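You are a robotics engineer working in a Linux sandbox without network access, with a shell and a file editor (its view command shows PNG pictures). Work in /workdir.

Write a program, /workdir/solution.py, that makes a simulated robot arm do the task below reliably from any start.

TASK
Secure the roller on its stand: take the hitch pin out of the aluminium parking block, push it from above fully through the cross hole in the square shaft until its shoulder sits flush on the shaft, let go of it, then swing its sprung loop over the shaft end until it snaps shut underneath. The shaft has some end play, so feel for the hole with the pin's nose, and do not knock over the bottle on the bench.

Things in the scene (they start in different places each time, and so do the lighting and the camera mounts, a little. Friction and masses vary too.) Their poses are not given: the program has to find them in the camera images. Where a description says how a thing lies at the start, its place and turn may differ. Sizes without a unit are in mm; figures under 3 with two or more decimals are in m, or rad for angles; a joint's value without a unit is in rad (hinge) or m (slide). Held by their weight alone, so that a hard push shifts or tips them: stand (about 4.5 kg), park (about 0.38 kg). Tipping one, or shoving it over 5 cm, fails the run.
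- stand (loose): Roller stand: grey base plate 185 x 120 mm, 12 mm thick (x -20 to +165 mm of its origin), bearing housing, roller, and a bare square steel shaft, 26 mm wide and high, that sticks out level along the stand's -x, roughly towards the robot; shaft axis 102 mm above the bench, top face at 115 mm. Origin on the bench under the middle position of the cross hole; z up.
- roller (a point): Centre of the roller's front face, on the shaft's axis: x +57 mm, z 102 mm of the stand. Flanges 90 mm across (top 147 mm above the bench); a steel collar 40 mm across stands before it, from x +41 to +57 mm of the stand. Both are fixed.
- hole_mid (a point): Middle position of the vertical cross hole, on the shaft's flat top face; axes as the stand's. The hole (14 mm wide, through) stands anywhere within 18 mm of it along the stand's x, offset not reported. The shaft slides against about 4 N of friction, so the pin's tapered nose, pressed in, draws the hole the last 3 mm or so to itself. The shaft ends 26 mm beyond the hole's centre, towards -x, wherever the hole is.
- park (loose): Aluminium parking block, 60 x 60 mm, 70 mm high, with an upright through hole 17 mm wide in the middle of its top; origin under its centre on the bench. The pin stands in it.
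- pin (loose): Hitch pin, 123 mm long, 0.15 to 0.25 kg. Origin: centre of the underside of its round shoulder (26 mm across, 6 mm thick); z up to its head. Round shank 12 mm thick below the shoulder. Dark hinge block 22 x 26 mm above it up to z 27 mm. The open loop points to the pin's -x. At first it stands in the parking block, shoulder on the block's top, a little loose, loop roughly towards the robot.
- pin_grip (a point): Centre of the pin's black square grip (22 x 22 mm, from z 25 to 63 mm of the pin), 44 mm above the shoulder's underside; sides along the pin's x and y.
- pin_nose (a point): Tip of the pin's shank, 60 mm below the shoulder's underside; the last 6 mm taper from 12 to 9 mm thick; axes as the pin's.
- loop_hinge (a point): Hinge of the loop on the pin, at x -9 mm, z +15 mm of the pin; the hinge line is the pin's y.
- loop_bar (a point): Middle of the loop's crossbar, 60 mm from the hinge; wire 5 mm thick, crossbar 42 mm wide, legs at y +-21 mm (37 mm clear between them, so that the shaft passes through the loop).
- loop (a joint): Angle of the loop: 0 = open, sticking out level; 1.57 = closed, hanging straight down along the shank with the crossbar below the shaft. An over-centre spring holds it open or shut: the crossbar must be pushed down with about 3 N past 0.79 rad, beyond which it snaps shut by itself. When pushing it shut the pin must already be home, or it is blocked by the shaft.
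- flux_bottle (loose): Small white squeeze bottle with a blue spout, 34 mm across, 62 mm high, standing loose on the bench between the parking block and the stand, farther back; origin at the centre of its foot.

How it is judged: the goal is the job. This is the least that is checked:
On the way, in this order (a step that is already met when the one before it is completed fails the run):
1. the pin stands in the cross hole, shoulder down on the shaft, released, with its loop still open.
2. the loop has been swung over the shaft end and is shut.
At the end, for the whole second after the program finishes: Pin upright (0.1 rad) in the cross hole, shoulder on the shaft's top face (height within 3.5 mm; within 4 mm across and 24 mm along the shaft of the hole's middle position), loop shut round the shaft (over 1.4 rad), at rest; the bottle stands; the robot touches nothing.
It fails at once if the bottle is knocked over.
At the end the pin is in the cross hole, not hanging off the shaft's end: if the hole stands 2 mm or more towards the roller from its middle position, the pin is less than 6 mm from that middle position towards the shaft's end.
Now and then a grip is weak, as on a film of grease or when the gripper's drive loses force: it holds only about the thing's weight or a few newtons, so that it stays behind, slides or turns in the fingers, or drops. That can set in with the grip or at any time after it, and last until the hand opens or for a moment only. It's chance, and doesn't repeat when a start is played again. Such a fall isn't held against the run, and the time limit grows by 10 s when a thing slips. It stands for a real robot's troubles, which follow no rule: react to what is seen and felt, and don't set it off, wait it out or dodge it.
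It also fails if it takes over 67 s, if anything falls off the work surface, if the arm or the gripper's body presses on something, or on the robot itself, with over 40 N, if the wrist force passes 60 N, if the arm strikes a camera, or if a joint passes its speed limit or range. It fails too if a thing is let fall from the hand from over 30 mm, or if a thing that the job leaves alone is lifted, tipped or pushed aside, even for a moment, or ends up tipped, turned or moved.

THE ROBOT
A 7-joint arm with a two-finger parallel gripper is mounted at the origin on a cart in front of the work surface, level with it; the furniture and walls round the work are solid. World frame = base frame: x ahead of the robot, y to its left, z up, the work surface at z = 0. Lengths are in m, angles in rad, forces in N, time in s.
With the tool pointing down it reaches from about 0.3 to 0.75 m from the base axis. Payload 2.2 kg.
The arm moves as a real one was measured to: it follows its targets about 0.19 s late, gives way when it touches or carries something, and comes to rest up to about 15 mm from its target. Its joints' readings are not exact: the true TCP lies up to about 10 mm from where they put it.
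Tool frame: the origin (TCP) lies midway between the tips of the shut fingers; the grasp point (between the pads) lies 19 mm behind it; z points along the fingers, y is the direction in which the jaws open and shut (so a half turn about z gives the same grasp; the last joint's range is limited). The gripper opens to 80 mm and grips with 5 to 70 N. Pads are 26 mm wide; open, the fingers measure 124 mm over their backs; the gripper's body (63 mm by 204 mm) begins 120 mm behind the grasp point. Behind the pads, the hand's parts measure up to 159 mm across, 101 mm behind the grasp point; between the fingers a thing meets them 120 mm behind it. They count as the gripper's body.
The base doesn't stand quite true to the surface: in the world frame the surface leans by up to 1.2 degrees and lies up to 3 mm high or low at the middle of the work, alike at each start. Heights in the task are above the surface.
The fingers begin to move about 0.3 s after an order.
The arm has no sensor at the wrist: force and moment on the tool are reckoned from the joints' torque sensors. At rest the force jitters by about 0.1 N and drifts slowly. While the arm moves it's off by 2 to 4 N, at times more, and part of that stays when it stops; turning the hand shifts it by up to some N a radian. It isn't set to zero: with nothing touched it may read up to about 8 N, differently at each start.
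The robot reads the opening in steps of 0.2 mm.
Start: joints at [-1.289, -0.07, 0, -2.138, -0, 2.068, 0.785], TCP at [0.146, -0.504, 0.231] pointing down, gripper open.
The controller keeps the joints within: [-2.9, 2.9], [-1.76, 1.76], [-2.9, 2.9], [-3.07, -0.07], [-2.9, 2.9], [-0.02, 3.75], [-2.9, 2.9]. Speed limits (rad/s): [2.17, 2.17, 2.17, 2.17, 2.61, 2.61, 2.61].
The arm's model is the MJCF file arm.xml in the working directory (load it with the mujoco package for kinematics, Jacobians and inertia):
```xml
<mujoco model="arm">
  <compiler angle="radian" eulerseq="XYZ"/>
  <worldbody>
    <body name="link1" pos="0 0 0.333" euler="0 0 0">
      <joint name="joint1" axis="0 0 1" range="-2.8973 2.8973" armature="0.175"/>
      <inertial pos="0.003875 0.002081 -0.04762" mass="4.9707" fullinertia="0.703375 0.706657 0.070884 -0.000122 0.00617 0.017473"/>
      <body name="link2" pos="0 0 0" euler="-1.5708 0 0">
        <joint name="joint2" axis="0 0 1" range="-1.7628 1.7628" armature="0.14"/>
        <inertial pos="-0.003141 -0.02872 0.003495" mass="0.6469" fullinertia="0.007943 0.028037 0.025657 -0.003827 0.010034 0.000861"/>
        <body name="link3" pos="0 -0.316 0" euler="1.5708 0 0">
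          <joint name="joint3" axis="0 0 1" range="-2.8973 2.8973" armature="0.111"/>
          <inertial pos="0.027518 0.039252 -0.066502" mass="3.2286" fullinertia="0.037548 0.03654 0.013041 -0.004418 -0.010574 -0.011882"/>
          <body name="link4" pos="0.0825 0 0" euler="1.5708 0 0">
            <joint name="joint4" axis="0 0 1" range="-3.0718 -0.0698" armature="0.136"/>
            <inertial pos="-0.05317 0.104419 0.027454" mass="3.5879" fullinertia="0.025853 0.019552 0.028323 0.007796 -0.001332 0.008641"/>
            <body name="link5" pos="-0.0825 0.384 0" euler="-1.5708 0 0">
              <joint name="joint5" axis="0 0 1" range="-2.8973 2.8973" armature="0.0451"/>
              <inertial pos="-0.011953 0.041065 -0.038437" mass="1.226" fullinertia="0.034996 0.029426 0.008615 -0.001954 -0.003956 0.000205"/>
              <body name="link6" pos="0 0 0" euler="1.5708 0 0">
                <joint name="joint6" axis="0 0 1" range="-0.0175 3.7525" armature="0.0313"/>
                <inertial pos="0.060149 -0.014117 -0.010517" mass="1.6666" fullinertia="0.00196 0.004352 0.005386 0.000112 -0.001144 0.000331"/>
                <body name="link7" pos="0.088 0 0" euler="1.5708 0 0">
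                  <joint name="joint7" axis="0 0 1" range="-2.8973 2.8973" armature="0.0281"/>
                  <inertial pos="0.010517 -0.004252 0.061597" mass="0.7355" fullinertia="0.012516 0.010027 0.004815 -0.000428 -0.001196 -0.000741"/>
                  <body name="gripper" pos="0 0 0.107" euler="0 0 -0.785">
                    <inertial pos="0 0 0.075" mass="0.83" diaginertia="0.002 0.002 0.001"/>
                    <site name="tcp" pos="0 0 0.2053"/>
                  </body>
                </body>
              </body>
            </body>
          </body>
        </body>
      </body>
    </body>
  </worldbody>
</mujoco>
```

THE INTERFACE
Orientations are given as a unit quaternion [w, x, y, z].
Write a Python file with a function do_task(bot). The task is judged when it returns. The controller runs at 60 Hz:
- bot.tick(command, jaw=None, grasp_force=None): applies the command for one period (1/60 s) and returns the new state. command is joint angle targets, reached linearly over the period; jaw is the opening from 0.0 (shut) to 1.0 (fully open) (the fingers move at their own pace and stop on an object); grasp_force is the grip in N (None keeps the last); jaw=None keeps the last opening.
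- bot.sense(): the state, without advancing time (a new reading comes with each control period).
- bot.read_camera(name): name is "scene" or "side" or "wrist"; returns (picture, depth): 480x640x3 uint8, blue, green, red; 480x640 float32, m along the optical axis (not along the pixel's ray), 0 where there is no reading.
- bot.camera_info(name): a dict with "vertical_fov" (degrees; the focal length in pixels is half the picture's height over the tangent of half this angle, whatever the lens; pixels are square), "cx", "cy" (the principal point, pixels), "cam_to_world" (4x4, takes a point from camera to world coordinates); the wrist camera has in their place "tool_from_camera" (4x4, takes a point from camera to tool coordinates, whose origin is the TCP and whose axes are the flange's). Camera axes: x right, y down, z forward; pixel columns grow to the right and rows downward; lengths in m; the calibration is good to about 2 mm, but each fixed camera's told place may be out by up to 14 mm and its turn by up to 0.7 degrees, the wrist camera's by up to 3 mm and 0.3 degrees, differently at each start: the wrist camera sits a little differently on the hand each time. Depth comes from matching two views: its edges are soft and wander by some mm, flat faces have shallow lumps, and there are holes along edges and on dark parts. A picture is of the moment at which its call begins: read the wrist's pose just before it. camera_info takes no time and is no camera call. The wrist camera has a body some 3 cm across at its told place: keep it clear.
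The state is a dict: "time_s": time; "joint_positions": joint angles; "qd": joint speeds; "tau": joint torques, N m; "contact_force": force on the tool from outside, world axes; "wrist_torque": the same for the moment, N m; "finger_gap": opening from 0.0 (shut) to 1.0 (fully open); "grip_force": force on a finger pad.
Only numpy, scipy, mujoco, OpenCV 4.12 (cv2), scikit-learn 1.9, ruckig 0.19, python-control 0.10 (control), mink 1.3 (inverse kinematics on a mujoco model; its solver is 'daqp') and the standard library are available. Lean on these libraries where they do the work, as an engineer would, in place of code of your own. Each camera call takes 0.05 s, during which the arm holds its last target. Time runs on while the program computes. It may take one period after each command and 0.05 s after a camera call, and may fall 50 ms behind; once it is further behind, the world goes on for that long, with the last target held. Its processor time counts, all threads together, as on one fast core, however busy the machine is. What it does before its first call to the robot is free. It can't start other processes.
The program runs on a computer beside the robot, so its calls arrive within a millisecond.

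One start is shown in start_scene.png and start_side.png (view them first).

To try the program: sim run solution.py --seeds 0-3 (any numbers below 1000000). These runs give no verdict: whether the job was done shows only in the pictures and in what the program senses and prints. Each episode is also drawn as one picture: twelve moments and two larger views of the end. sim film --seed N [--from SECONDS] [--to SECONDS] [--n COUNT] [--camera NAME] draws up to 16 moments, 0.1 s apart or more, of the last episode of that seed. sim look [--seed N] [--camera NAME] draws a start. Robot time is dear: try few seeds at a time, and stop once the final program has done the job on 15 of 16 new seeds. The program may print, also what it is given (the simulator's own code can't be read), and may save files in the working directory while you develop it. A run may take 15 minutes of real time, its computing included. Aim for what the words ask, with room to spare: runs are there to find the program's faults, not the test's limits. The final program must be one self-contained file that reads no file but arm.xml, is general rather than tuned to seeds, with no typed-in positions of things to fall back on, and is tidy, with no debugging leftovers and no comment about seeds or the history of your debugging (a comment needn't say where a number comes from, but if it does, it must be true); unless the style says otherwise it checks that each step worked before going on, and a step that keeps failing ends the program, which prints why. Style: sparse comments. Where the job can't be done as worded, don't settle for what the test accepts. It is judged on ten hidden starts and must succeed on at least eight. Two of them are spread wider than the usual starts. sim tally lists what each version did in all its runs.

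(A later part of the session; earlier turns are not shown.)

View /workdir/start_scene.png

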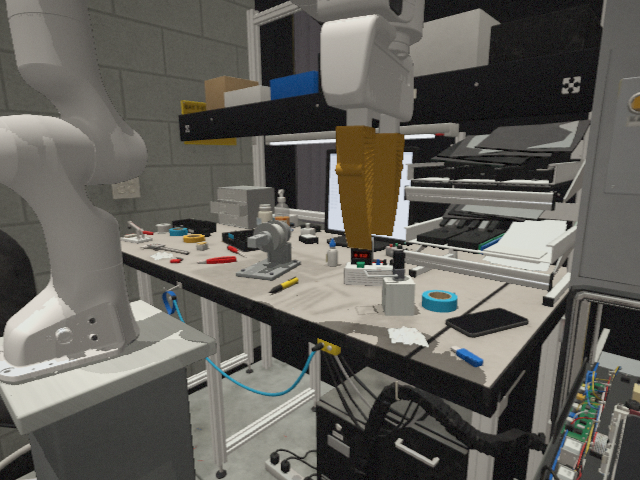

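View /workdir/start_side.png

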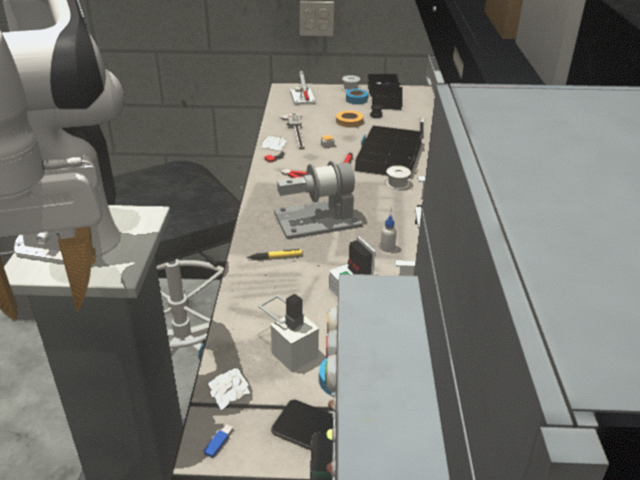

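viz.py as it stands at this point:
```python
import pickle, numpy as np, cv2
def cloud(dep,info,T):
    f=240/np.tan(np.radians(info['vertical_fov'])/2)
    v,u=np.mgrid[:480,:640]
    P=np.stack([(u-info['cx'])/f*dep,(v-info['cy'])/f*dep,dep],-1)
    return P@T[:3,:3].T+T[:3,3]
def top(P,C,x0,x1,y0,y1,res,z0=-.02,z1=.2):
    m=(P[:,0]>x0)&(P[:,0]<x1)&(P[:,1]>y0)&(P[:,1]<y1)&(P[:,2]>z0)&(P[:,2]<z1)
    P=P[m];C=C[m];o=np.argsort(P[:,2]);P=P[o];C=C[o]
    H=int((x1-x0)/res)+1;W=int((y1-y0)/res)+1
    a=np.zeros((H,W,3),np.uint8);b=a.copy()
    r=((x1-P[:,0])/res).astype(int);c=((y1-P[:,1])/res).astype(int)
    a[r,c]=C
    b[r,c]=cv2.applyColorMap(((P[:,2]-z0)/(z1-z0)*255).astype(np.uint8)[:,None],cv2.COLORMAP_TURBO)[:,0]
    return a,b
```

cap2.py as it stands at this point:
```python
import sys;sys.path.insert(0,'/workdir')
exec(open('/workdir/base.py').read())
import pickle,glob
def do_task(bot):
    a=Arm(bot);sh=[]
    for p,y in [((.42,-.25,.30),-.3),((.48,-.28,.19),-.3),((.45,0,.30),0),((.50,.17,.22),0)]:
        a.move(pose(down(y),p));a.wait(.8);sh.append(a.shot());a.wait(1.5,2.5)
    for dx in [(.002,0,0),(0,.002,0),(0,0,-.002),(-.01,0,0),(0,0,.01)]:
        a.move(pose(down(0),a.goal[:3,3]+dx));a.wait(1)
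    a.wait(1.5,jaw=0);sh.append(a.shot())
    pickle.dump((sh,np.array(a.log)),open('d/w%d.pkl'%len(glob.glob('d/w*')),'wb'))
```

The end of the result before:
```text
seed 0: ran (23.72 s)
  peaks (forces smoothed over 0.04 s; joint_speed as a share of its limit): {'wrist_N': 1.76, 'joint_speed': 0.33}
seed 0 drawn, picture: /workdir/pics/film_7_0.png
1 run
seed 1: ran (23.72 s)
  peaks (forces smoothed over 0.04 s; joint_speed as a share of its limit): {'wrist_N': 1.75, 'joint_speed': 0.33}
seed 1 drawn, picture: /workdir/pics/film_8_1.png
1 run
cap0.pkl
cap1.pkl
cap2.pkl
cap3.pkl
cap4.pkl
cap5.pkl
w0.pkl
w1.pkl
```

```bash
cd /workdir; python - <<'E'
from viz import *
import matplotlib;matplotlib.use('Agg');import matplotlib.pyplot as plt
fig,ax=plt.subplots(4,2,figsize=(18,14))
for i in range(2):
    sh,L=pickle.load(open(f'd/w{i}.pkl','rb'))
    r=[]
    for s in (sh[0],sh[1],sh[4]):
        P=cloud(s['dep'],s['info'],s['T']@s['info']['tool_from_camera'])
        z=cv2.applyColorMap(np.clip((P[...,2]+.02)/.2*255,0,255).astype(np.uint8),cv2.COLORMAP_TURBO);z[s['dep']==0]=0
        r.append(np.vstack([s['im'],z]))
    cv2.imwrite(f'pics/w{i}.png',np.hstack(r))
    t=L[:,0];ax[0,i].plot(t,(L[:,25:28]-L[:,22:25])*1e3);ax[0,i].set_ylim(-15,15)
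    ax[1,i].plot(t,L[:,15:22]-L[:,1:8]-L[:,8:15]);ax[1,i].set_ylim(-.03,.03)
    ax[2,i].plot(t,L[:,28:31]);ax[3,i].plot(t,L[:,-1])
for a in ax.flat:a.grid()
plt.tight_layout();plt.savefig('pics/p.png')
E
```

View /workdir/pics/w0.png

View /workdir/pics/w1.png

View /workdir/pics/p.png

View /workdir/pics/film_8_1.png

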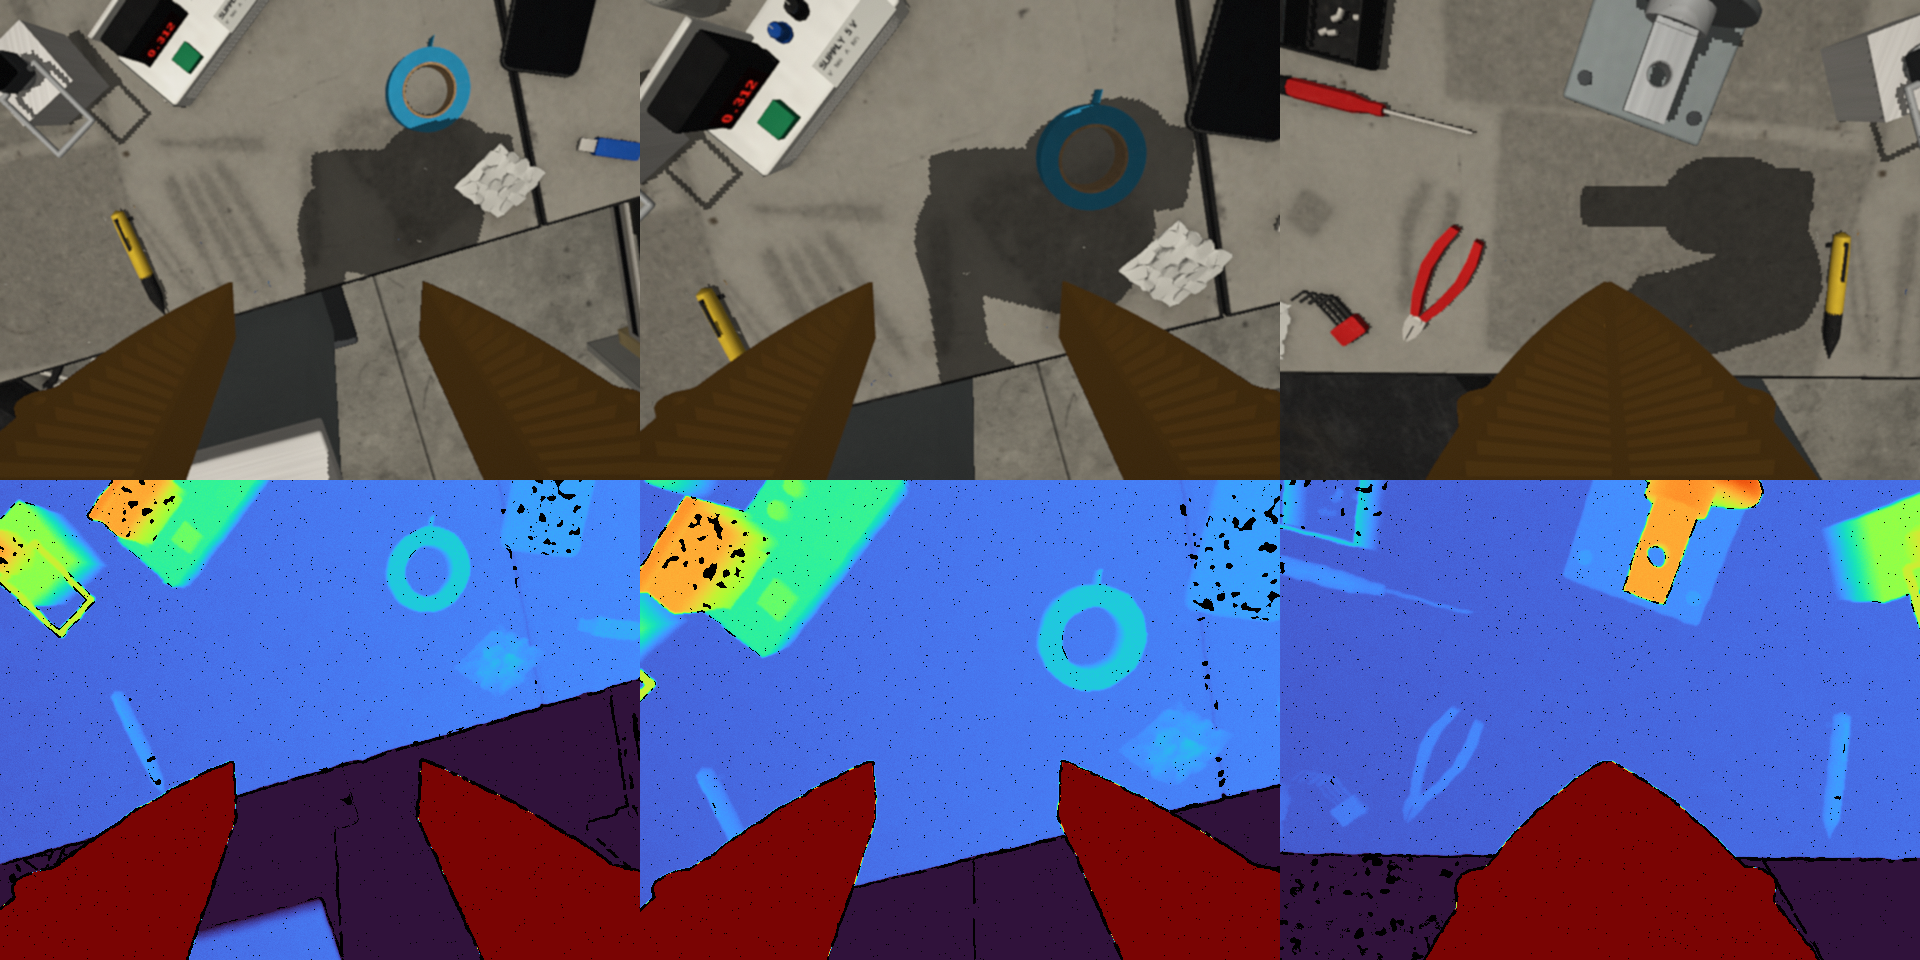

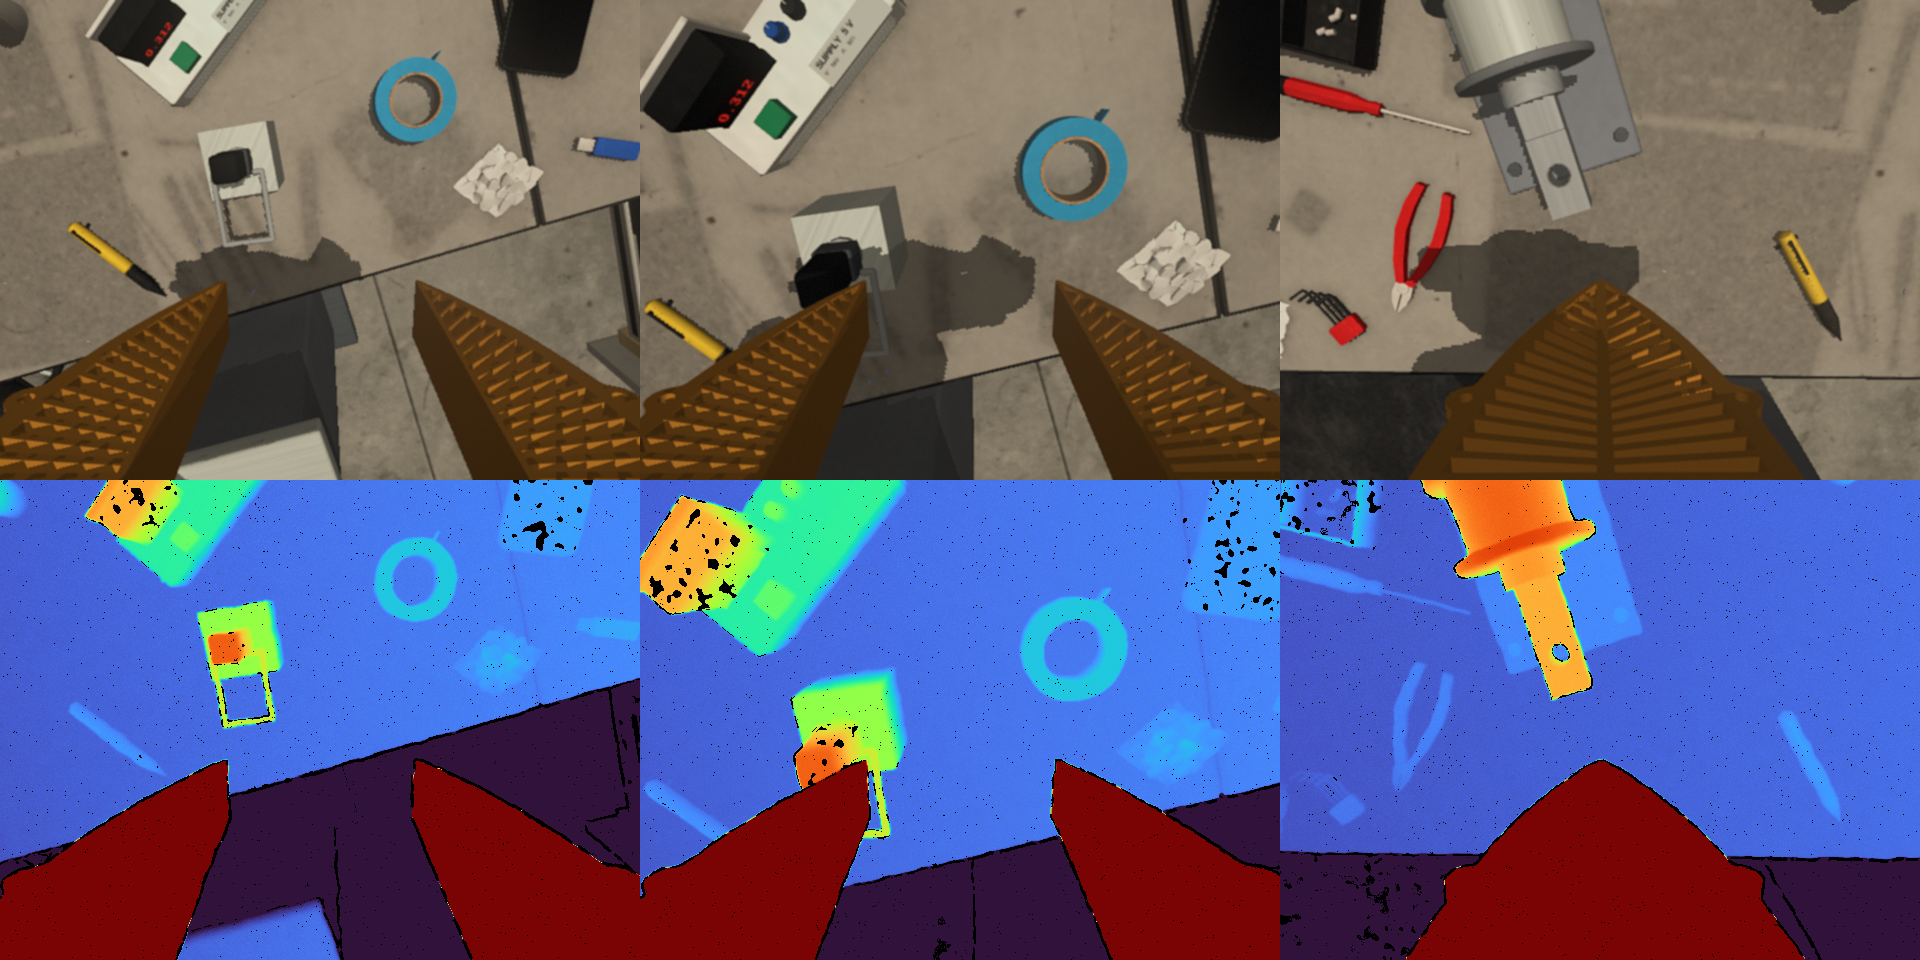

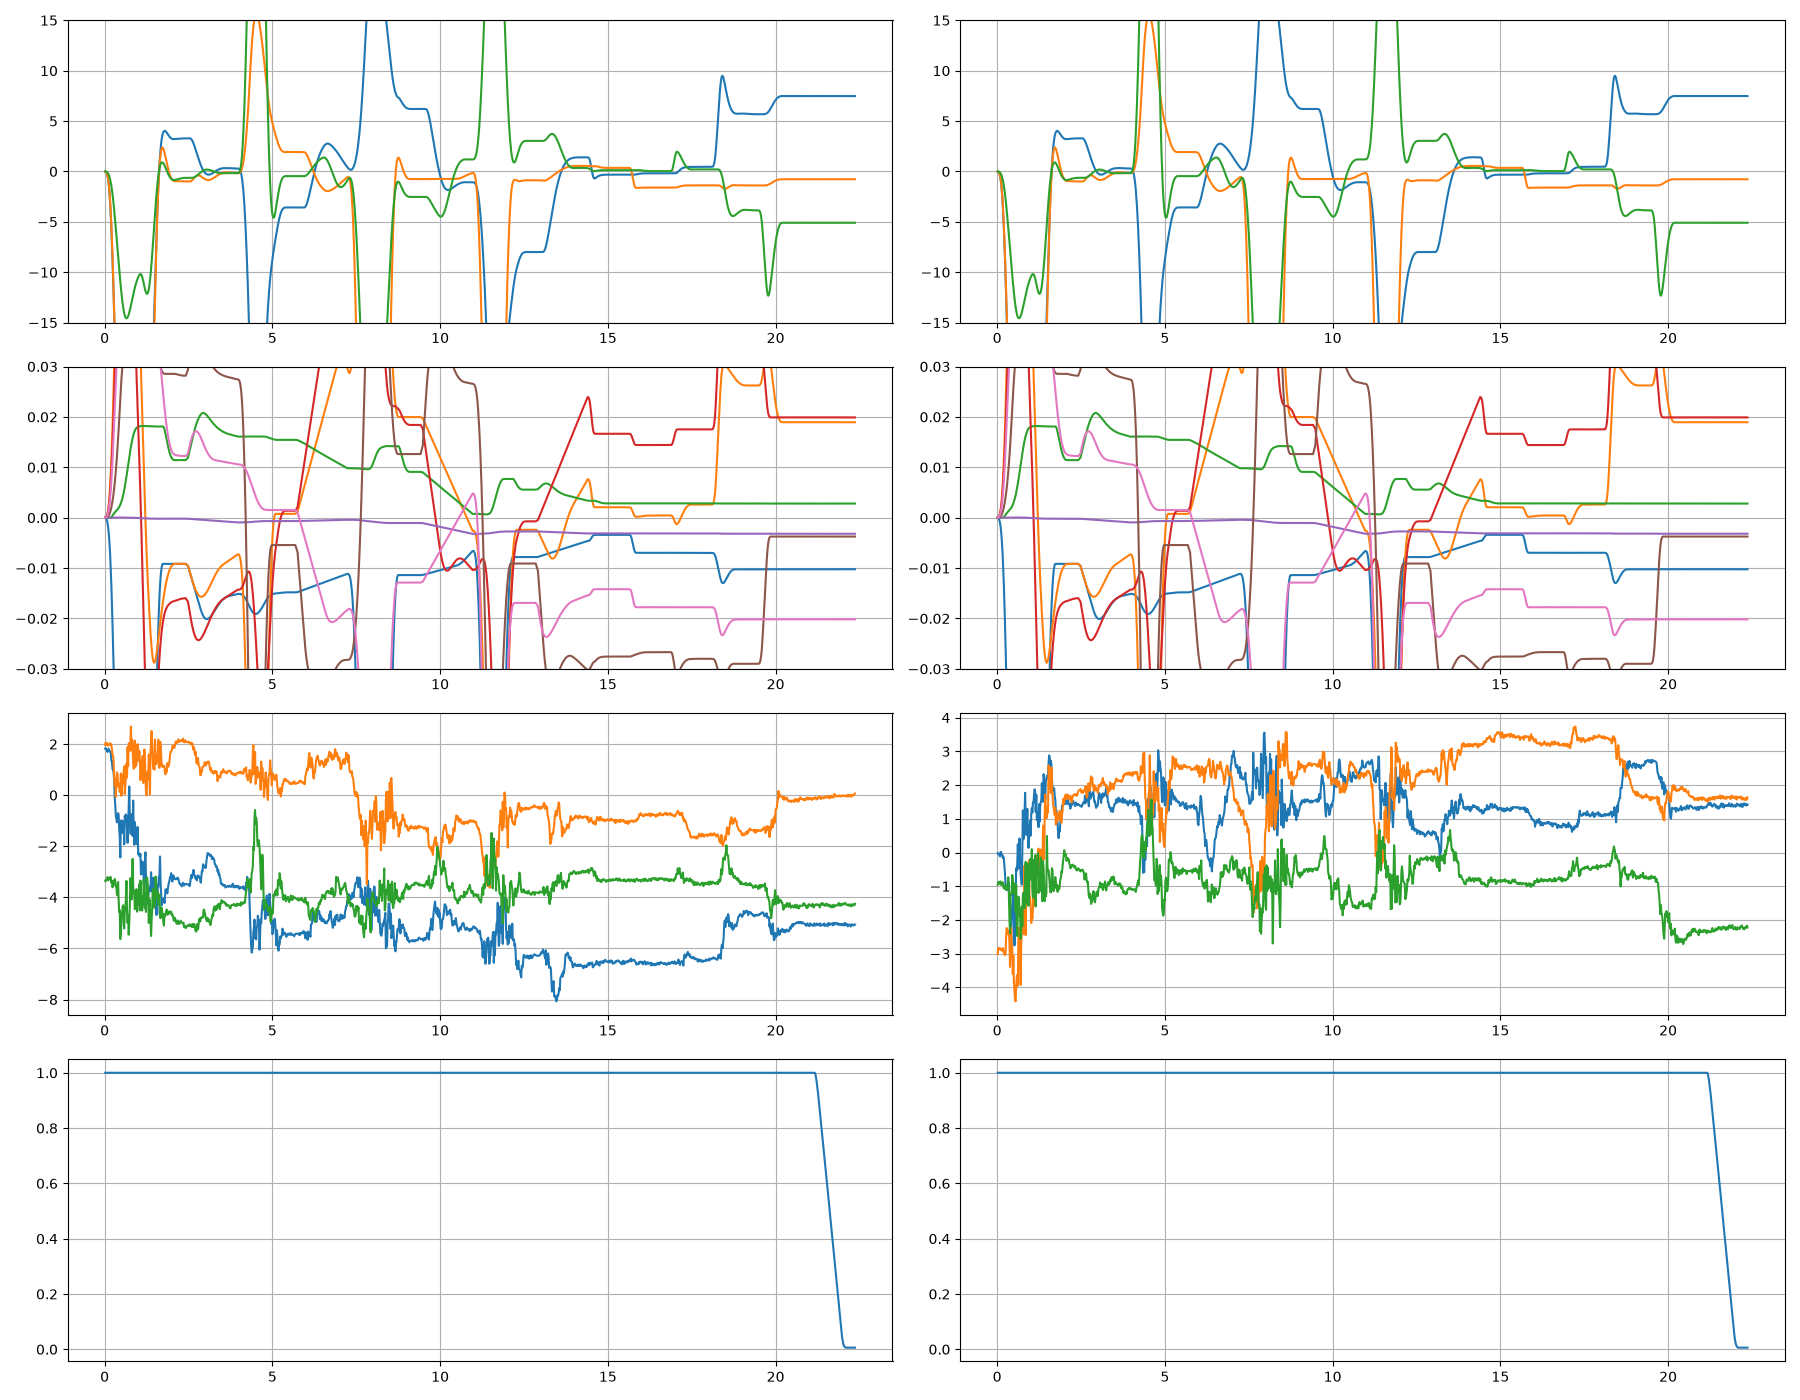

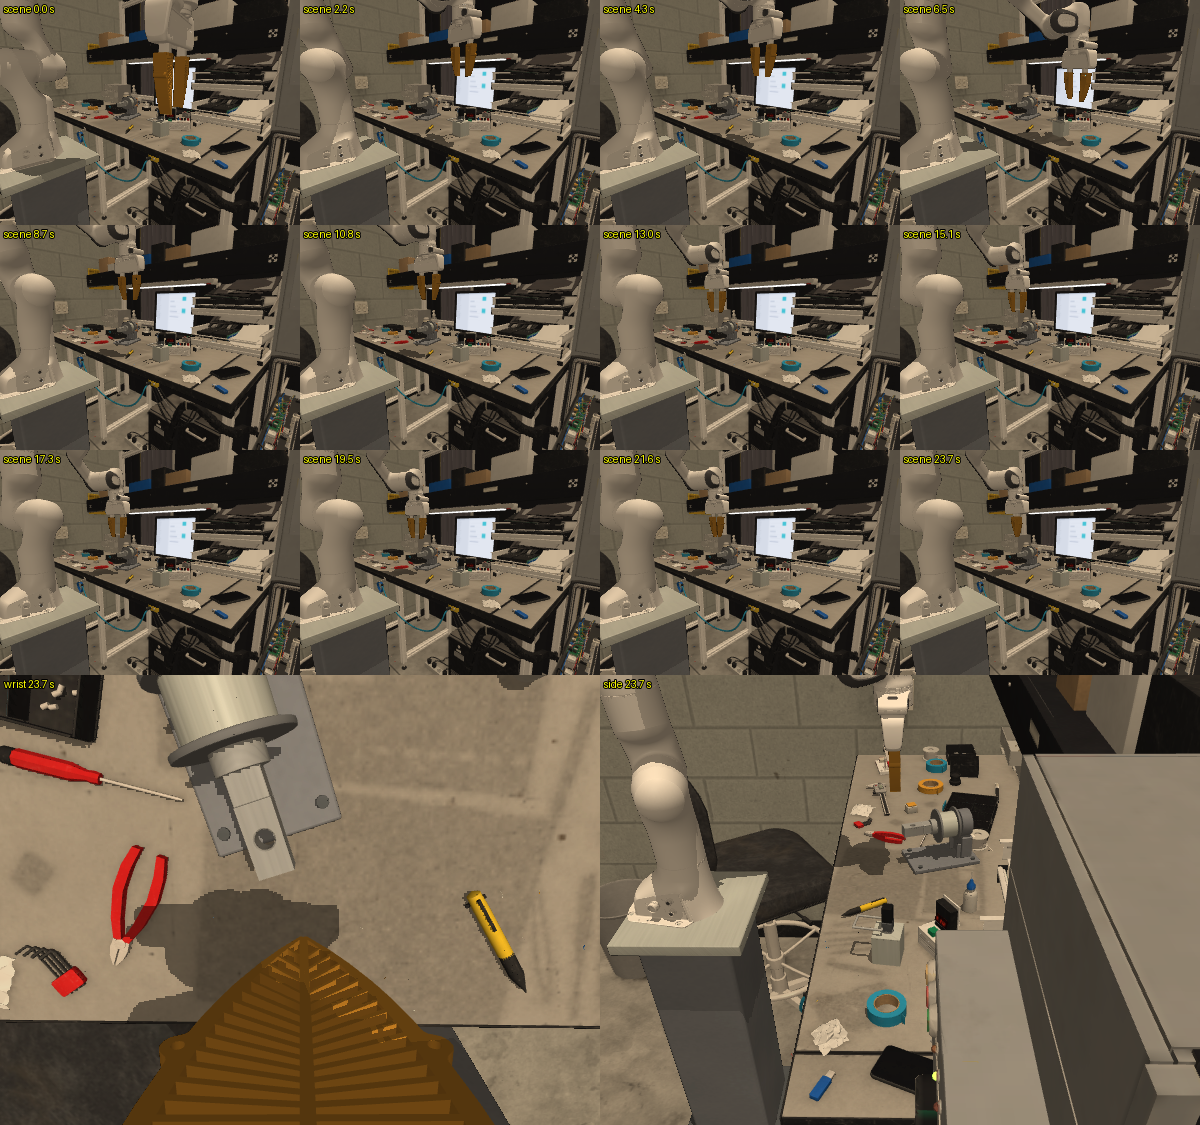

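```bash
cd /workdir; cat > idn.py <<'E'
import pickle,numpy as np,mujoco
import matplotlib;matplotlib.use('Agg');import matplotlib.pyplot as plt
from scipy.signal import savgol_filter as sg
from scipy.optimize import least_squares
sh,L=pickle.load(open('d/w0.pkl','rb'))
t=np.arange(L[0,0],L[-1,0],1/60);f=lambda A:np.stack([np.interp(t,L[:,0],a) for a in A.T],1)
u=f(L[:,1:8]+L[:,8:15]);q=f(L[:,15:22]);qd=sg(q,7,3,deriv=1,delta=1/60,axis=0);qdd=sg(q,9,3,deriv=2,delta=1/60,axis=0)
m=mujoco.MjModel.from_xml_path('arm.xml');m.opt.gravity[:]=0;d=mujoco.MjData(m)
Js=[];Jf=[];ta=[]
for a,b,c in zip(q,qd,qdd):
    d.qpos[:]=a;d.qvel[:]=b;d.qacc[:]=c;mujoco.mj_inverse(m,d);ta.append(d.qfrc_inverse.copy())
    J=np.zeros((6,7));mujoco.mj_jacSite(m,d,J[:3],J[3:],0);Js.append(J.copy())
    mujoco.mj_jacBody(m,d,J[:3],J[3:],m.body('gripper').id);Jf.append(J.copy())
ta=np.array(ta)
Kq=np.array([40,30,50,25,35,25,10.]);Dq=np.array([4,6,5,5,3,2,1.])
def fr(J,x):
    ud=np.stack([np.interp(t-x[4],t,a) for a in u.T],1);e=ud-q
    K=np.repeat(x[:2],3);D=np.repeat(x[2:4],3)
    return np.einsum('nij,ni->nj',J,K*np.einsum('nij,nj->ni',J,e)-D*np.einsum('nij,nj->ni',J,qd))+Kq*e-Dq*qd-ta
mv=abs(qd)>.01
for nm,J in (('tcp',np.array(Js)),('flange',np.array(Jf))):
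    r=least_squares(lambda x:(fr(J,x)-x[5:12]*np.sign(qd)-x[12:19]*qd-x[19:26])[mv],np.r_[750,15,37,2,.02,np.ones(7)*.5,np.zeros(14)],x_scale='jac')
    print(nm,np.sqrt(np.mean(r.fun**2)),r.x.round(3))
F=fr(J,r.x);fig,ax=plt.subplots(2,4,figsize=(18,9))
for i in range(7):ax.flat[i].plot(qd[:,i],F[:,i],'.-',lw=.3,ms=2);ax.flat[i].grid()
plt.tight_layout();plt.savefig('pics/p.png')
E
python idn.py
```

View /workdir/pics/p.png

```text
tcp 0.2602773773850932 [ 2.705940e+02  1.542600e+01  2.698800e+01  2.455000e+00  3.900000e-02
 -1.126900e+01  6.140000e-01  6.900000e-01  5.730000e-01 -1.318719e+03
  1.099000e+00  3.500000e-01  3.188000e+00  1.870000e-01 -3.141000e+00
  5.127000e+00 -1.130217e+03  1.819000e+00  5.270000e-01  1.209100e+01
 -1.020000e-01  2.000000e-02 -7.120000e-01  2.943491e+03 -2.680000e-01
  7.800000e-02]
flange 0.08822533166774058 [ 3.728890e+02  1.901300e+01  3.467100e+01  2.405000e+00  6.000000e-02
 -1.924120e+02  9.240000e-01  6.870000e-01  7.290000e-01 -2.755471e+03
  8.820000e-01  4.250000e-01  2.242000e+00  1.597000e+00 -7.150000e-01
  7.050000e-01  1.008064e+03 -3.050000e-01  3.790000e-01  1.931360e+02
 -2.770000e-01 -5.600000e-02 -5.190000e-01  9.552390e+02 -1.350000e-01
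  3.600000e-02]
```

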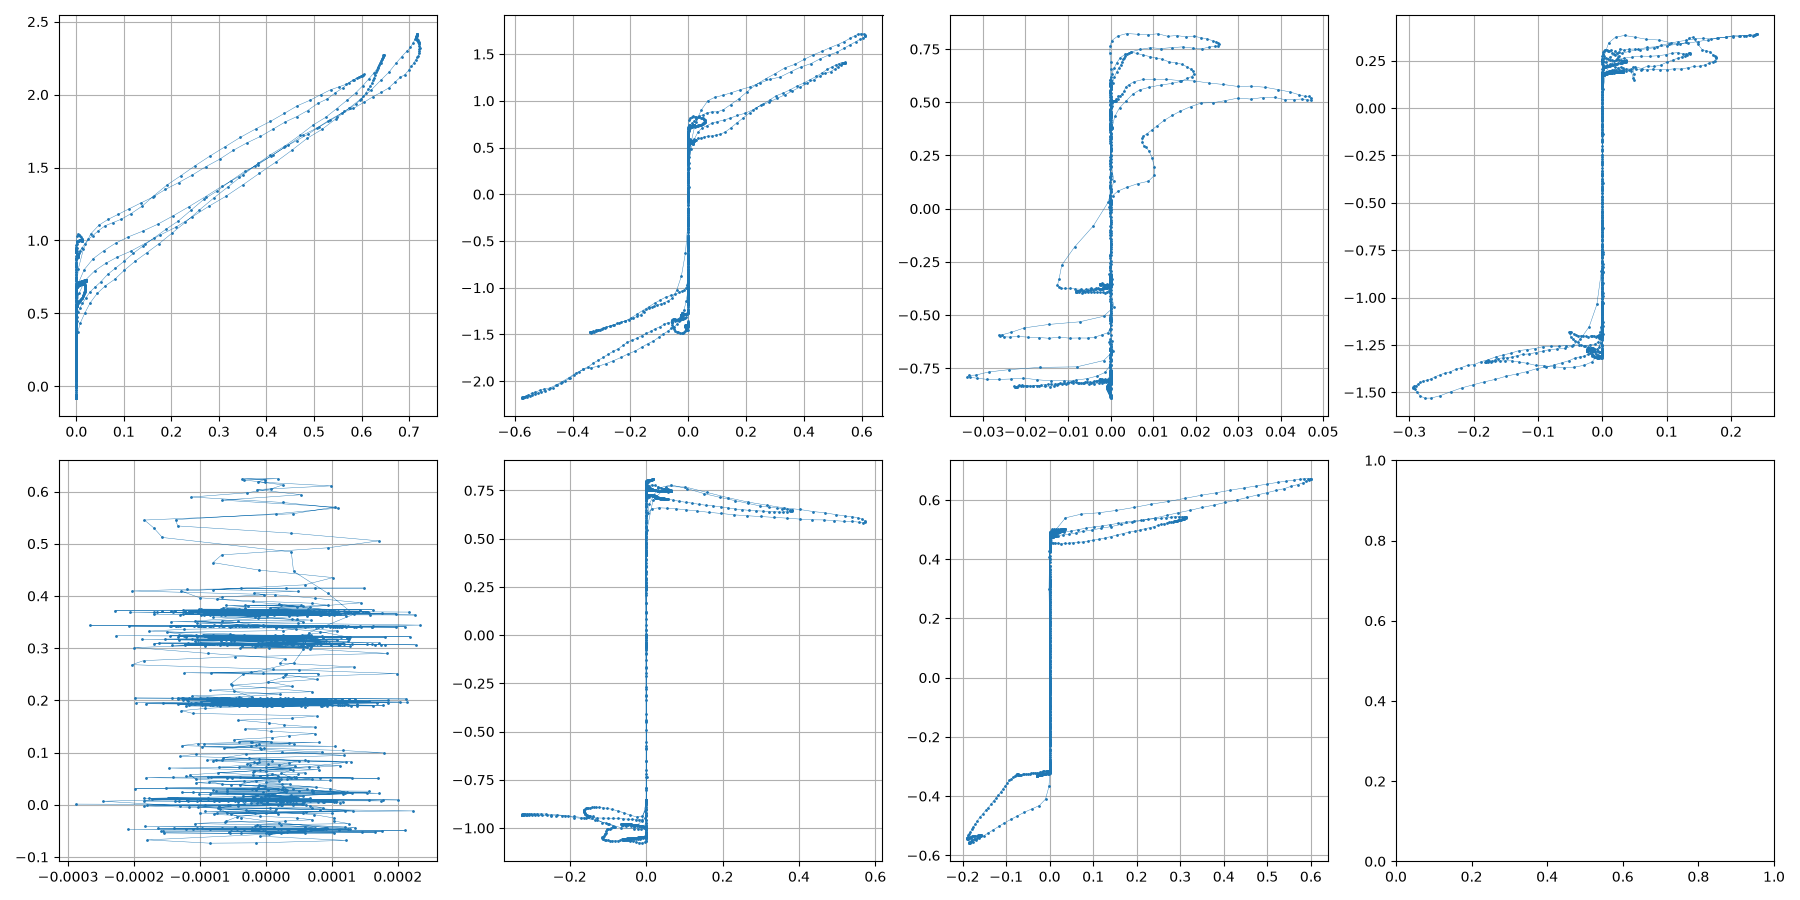

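```bash
cd /workdir; cat > cap3.py <<'E'
exec(open('/workdir/base.py').read())
import pickle,glob
def do_task(bot):
    a=Arm(bot);sh=[]
    a.move(pose(down(0),(.44,-.05,.33)));a.wait(.5);q0=a.q.copy()
    w=np.array([1.3,1.7,2.1,1.1,1.5,1.9,2.3]);A=np.array([.1,.06,.08,.08,.12,.12,.2])
    for k in range(60*20):
        t=k/60;e=min(1,t,20-t);a.q=q0+e*A*(np.sin(w*t)+.2*np.sin(w[::-1]*t*3.7));a.step()
    a.wait(.5)
    pickle.dump((sh,np.array(a.log)),open('d/id.pkl','wb'))
E
sim run cap3.py --seeds 2; sed -i 's#d/w0.pkl#d/id.pkl#' idn.py
cat >> idn.py <<'E'
J=np.array(Jf);Jt=np.array(Js)
def fr2(x):
    JJ=J+(Jt-J)*x[40]
    ud=np.stack([np.interp(t-x[4],t,a) for a in u.T],1);e=ud-q
    K=np.repeat(x[:2],3);D=np.repeat(x[2:4],3)
    return np.einsum('nij,ni->nj',JJ,K*np.einsum('nij,nj->ni',JJ,e)-D*np.einsum('nij,nj->ni',JJ,qd))+Kq*x[26:33]*e-Dq*qd-ta-x[5:12]*np.sign(qd)-x[12:19]*qd-x[19:26]-x[33:40]*qdd
r=least_squares(lambda x:np.r_[fr2(x)[mv],3*(x[26:33]-1),x[33:40]],np.r_[750,15,37,2,.02,np.ones(7)*.5,np.zeros(14),np.ones(7),np.zeros(8)],x_scale='jac')
np.set_printoptions(suppress=True);print(np.sqrt(np.mean(r.fun**2)),r.x[:5].round(3),r.x[40]);print(r.x[5:40].reshape(-1,7).round(3))
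E
python idn.py
```

```text
seed 2: ran (24.4 s)
  peaks (forces smoothed over 0.04 s; joint_speed as a share of its limit): {'wrist_N': 1.81, 'joint_speed': 0.39}
seed 2 drawn, picture: /workdir/pics/film_9_2.png
1 run
tcp 0.33517332371359143 [ 2.03073e+02  1.37050e+01  2.16930e+01  2.19000e+00  4.30000e-02
  4.79000e-01  6.15000e-01  5.20000e-01  4.87000e-01  1.08100e+00
  1.03700e+00  3.31000e-01  2.29100e+00 -8.35000e-01  5.63000e-01
  1.98100e+00  1.85100e+00  5.28000e-01  3.85000e-01  1.50000e-01
 -2.27000e-01 -7.90000e-02 -5.35000e-01  2.47000e-01 -2.20000e-01
  6.70000e-02]
flange 0.0650591590244279 [ 3.76912e+02  1.37090e+01  3.39440e+01  1.89400e+00  6.30000e-02
  7.10000e-01  9.18000e-01  5.81000e-01  8.02000e-01  8.54000e-01
  7.74000e-01  3.31000e-01  1.85900e+00  9.56000e-01  1.60500e+00
  5.66000e-01  9.56000e-01  3.70000e-02  2.46000e-01  1.26000e-01
 -4.74000e-01 -1.80000e-02 -4.60000e-01  1.87000e-01 -1.41000e-01
  6.80000e-02]
0.06017735830019748 [371.059  13.555  34.652   1.898   0.061] 0.010575842392549108
[[ 0.656  0.905  0.528  0.786  0.85   0.755  0.326]
 [ 1.43   0.988  0.864  0.507  0.99  -0.02   0.24 ]
 [ 0.123 -0.474 -0.007 -0.458  0.186 -0.142  0.067]
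 [ 0.915  1.02   0.874  0.99   0.993  0.962  0.979]
 [ 0.008  0.007 -0.046  0.025  0.046  0.034  0.027]]
```

```bash
cd /workdir; cat > ctl.py <<'E'
import collections
import numpy as np, mujoco, mink, cv2
from ruckig import Ruckig, InputParameter, Trajectory
from scipy.spatial.transform import Rotation

DT = 1 / 60


def pose(R, p):
    T = np.eye(4)
    T[:3, :3], T[:3, 3] = R, p
    return T


def shift(x=0.0, y=0.0, z=0.0):
    return pose(np.eye(3), (x, y, z))


def turn(axis, angle):
    return pose(Rotation.from_euler(axis, angle).as_matrix(), (0, 0, 0))


def apply(T, points):
    return points @ T[:3, :3].T + T[:3, 3]


inv = np.linalg.inv
DOWN = turn("x", np.pi)


class Arm:
    """Cartesian motion, with feed-forward for the drive's lag and friction."""

    # Identified from the arm's response to joint sweeps.
    K_JOINT = np.diag([38.0, 30, 46, 25, 35, 25, 10])
    D_JOINT = np.diag([5.4, 7, 5.9, 5.5, 4, 2, 1.25])
    K_FLANGE = np.diag([375.0] * 3 + [13.6] * 3)
    D_FLANGE = np.diag([34.6] * 3 + [1.9] * 3)
    FRICTION = np.array([0.66, 0.9, 0.53, 0.79, 0.85, 0.76, 0.33])
    OFFSET = np.array([0.12, -0.47, 0.0, -0.46, 0.19, -0.14, 0.07])
    DELAY = 4
    E0=.0012;KI=3.;CF=.9;KP=.3

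    def __init__(self, bot):
        self.bot = bot
        self.model = mujoco.MjModel.from_xml_path("arm.xml")
        self.data = mujoco.MjData(self.model)
        self.config = mink.Configuration(self.model)
        self.task = mink.FrameTask("tcp", "site", 1.0, 0.5)
        self.posture = mink.PostureTask(self.model, [1e-3, 1e-3, 2e-2, 1e-3, 1e-3, 1e-3, 1e-3])
        self.limits = [mink.ConfigurationLimit(self.model, min_distance_from_limits=0.08)]
        self.state = bot.sense()
        q = np.array(self.state["joint_positions"])
        self.posture.set_target(q)
        self.refs = collections.deque([q] * (self.DELAY + 1), self.DELAY + 1)
        self.goal = self.fk(q)
        self.trim = np.zeros(7)
        self.push = np.zeros(3)
        self.soft = False
        self.log=[]

    def fk(self, q):
        self.data.qpos[:] = q
        mujoco.mj_kinematics(self.model, self.data)
        return pose(self.data.site_xmat[0].reshape(3, 3), self.data.site_xpos[0])

    @property
    def tcp(self):
        return self.fk(self.state["joint_positions"])

    def ik(self, T):
        self.config.update(self.refs[-1])
        self.task.set_target(mink.SE3.from_matrix(T))
        for _ in range(2):
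            v = mink.solve_ik(self.config, [self.task, self.posture], 1.0, "daqp", 1e-8, limits=self.limits)
            self.config.integrate_inplace(v, 1.0)
        return self.refs[-1] + np.clip(self.config.q - self.refs[-1], -1.6 * DT, 1.6 * DT)

    def step(self, goal=None, **grip):
        if goal is not None:
            self.goal = goal
        self.refs.append(self.refs[-1] if goal is None else self.ik(goal))
        ref, m, d = self.refs[-1], self.model, self.data
        speed = (ref - self.refs[-2]) / DT
        accel = (ref - 2 * self.refs[-2] + self.refs[-3]) / DT**2
        error = self.refs[0] - self.state["joint_positions"]
        self.fk(self.state["joint_positions"])
        mujoco.mj_comPos(m, d)
        mujoco.mj_crb(m, d)
        J, Jt, inertial = np.zeros((6, 7)), np.zeros((3, 7)), np.zeros(7)
        mujoco.mj_jacBody(m, d, J[:3], J[3:], m.body("gripper").id)
        mujoco.mj_jacSite(m, d, Jt, None, 0)
        mujoco.mj_mulM(m, d, inertial, np.clip(accel, -6, 6))
        K = self.K_JOINT + J.T @ self.K_FLANGE @ J
        D = self.D_JOINT + J.T @ self.D_FLANGE @ J
        slope = speed / 0.004
        if not self.soft:
            ahead = error + 0.06 * ((self.refs[1] - self.refs[0]) / DT - self.state["qd"])
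            slope = slope + ahead / self.E0
            self.trim = np.clip(self.trim + self.KI * DT * K @ np.clip(error, -0.004, 0.004), -1, 1)
        torque = (self.OFFSET + self.trim + D @ speed + inertial + Jt.T @ self.push
                  + self.CF * self.FRICTION * np.clip(slope, -1, 1))
        self.state = self.bot.tick(ref + np.linalg.solve(K, torque), **grip)
        s=self.state;self.log.append(np.r_[s['time_s'],self.fk(self.refs[0])[:3,3],self.tcp[:3,3],s['contact_force'],s['finger_gap'],s['grip_force'],self.refs[0]-s['joint_positions'],self.trim,s['wrist_torque']])

    def move(self, goal, speed=0.4, accel=1.0, stop=None):
        start = self.goal
        offset = goal[:3, 3] - start[:3, 3]
        swing = Rotation.from_matrix(goal[:3, :3] @ start[:3, :3].T).as_rotvec()
        length = max(np.linalg.norm(offset), 0.3 * np.linalg.norm(swing), 1e-5)
        request, path = InputParameter(1), Trajectory(1)
        request.target_position, request.max_velocity = [length], [speed]
        request.max_acceleration, request.max_jerk = [accel], [6 * accel]
        Ruckig(1).calculate(request, path)
        for t in np.arange(DT, path.duration + DT, DT):
            u = path.at_time(min(t, path.duration))[0][0] / length
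            self.step(pose(Rotation.from_rotvec(u * swing).as_matrix() @ start[:3, :3], start[:3, 3] + u * offset))
            if stop and stop():
                return False
        return True

    def wait(self, seconds, **grip):
        for _ in range(round(seconds / DT)):
            self.step(**grip)
E
cat > off.py <<'E'
from ctl import *
class Bot:
    def __init__(s,fs=1.,delay=.053):
        s.m=m=mujoco.MjModel.from_xml_path('arm.xml');m.opt.gravity[:]=0;m.opt.timestep=1/600;m.dof_frictionloss[:]=Arm.FRICTION*fs
        m.dof_solimp[:,:2]=.9999;m.dof_solref[:,0]=.004
        s.d=mujoco.MjData(m);s.d.qpos[:]=[-1.289,-.07,0,-2.138,0,2.068,.785];mujoco.mj_forward(m,s.d);s.u=s.d.qpos.copy();s.buf=collections.deque([s.u]*int(delay*600),int(delay*600))
    def sense(s):return dict(time_s=s.d.time,joint_positions=s.d.qpos+np.random.randn(7)*1e-5,qd=s.d.qvel+np.random.randn(7)*.002,contact_force=np.zeros(3),wrist_torque=np.zeros(3),finger_gap=1,grip_force=0)
    def tick(s,u,**k):
        J=np.zeros((6,7));d=s.d
        mujoco.mj_jacBody(s.m,d,J[:3],J[3:],8);K=Arm.K_JOINT+J.T@Arm.K_FLANGE@J;D=Arm.D_JOINT+J.T@Arm.D_FLANGE@J
        for i in range(10):
            s.buf.append(s.u+(u-s.u)*(i+1)/10)
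            d.qfrc_applied[:]=K@(s.buf[0]-d.qpos)-D@d.qvel-Arm.OFFSET+np.array([.1,-.15,.05,.1,-.1,.08,.03]);mujoco.mj_step(s.m,d)
        s.u=u;return s.sense()
def seq(a):
    E=[]
    for p,y in [((.42,-.25,.30),-.3),((.48,-.28,.19),-.3),((.48,-.28,.15),-.3),((.45,0,.30),0),((.50,.17,.22),0),((.502,.17,.22),0),((.502,.168,.22),0),((.49,.17,.21),0)]:
        a.move(shift(*p)@turn('z',y)@DOWN)
        for k in range(3):a.wait(.3);E.append(np.linalg.norm(a.tcp[:3,3]-p))
    L=np.array(a.log);return np.array(E).reshape(-1,3).mean(0)*1e3,np.max(E)*1e3,np.linalg.norm(L[:,1:4]-L[:,4:7],axis=1).max()*1e3
if __name__=='__main__':
  for E0 in (.001,.002,.004):
    for KI in (1,3):
      for CF in (.8,1.):
        Arm.E0,Arm.KI,Arm.CF=E0,KI,CF
        print(E0,KI,CF,[np.r_[seq(Arm(Bot(f)))].round(1) for f in (.85,1.15)])
E
python off.py
```

```bash
cd /workdir; python - <<'E'
from viz import *
import matplotlib;matplotlib.use('Agg');import matplotlib.pyplot as plt
fig,ax=plt.subplots(2,4,figsize=(20,11))
for i in range(2):
    sh,L=pickle.load(open(f'd/w{i}.pkl','rb'))
    s=sh[4];P=cloud(s['dep'],s['info'],s['T']@s['info']['tool_from_camera'])
    sl=np.s_[10:140,320:440] if i==0 else np.s_[100:230,220:340]
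    ax[i,0].imshow(s['im'][sl][...,::-1]);z=P[sl][...,2];zz=np.median(z[(z>.1)&(z<.13)]);ax[i,1].imshow(z,vmin=zz-.006,vmax=zz+.004)
    s=sh[3];P=cloud(s['dep'],s['info'],s['info']['tool_from_camera'])[(s['dep']>0)&(s['dep']<.23)]*1e3
    P=P[P[:,2]>-70]
    ax[i,2].scatter(P[:,1],P[:,2],c=P[:,0],s=1);ax[i,3].scatter(P[:,0],P[:,2],c=P[:,1],s=1);ax[i,2].grid();ax[i,3].grid()
plt.tight_layout();plt.savefig('pics/p.png')
E
```

View /workdir/pics/p.png

```text
0.001 1 0.8 [array([ 0.5,  0.4,  0.4,  1.3, 10.1]), array([1.7, 1.6, 1.3, 2.7, 9.5])]
0.001 1 1.0 [array([ 0.4,  0.4,  0.4,  1.1, 10.5]), array([0.7, 0.7, 0.6, 1.4, 9.8])]
0.001 3 0.8 [array([ 0.6,  0.4,  0.3,  1.2, 10.2]), array([1.4, 0.9, 0.5, 3.1, 9.7])]
0.001 3 1.0 [array([ 0.5,  0.4,  0.4,  0.9, 10.2]), array([ 0.7,  0.5,  0.4,  1.3, 10. ])]
0.002 1 0.8 [array([ 0.5,  0.5,  0.5,  1.4, 10. ]), array([1.8, 1.7, 1.5, 3.2, 9.5])]
0.002 1 1.0 [array([ 0.6,  0.5,  0.5,  1.3, 10.5]), array([0.8, 0.7, 0.7, 1.4, 9.9])]
0.002 3 0.8 [array([ 0.7,  0.6,  0.5,  1.3, 10. ]), array([1.6, 1.2, 0.8, 3.1, 9.6])]
0.002 3 1.0 [array([ 0.6,  0.5,  0.4,  1.2, 10.3]), array([0.9, 0.6, 0.6, 1.4, 9.8])]
0.004 1 0.8 [array([ 0.6,  0.6,  0.6,  1.3, 10.1]), array([2. , 1.8, 1.7, 3.6, 9.6])]
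0.004 1 1.0 [array([ 0.9,  0.9,  0.9,  1.4, 10.3]), array([0.9, 0.9, 0.9, 1.5, 9.9])]
0.004 3 0.8 [array([1. , 0.9, 0.7, 1.7, 9.9]), array([1.9, 1.4, 1.2, 3.2, 9.6])]
0.004 3 1.0 [array([ 1. ,  0.8,  0.7,  1.9, 10.2]), array([1.2, 1. , 0.8, 1.8, 9.7])]
```

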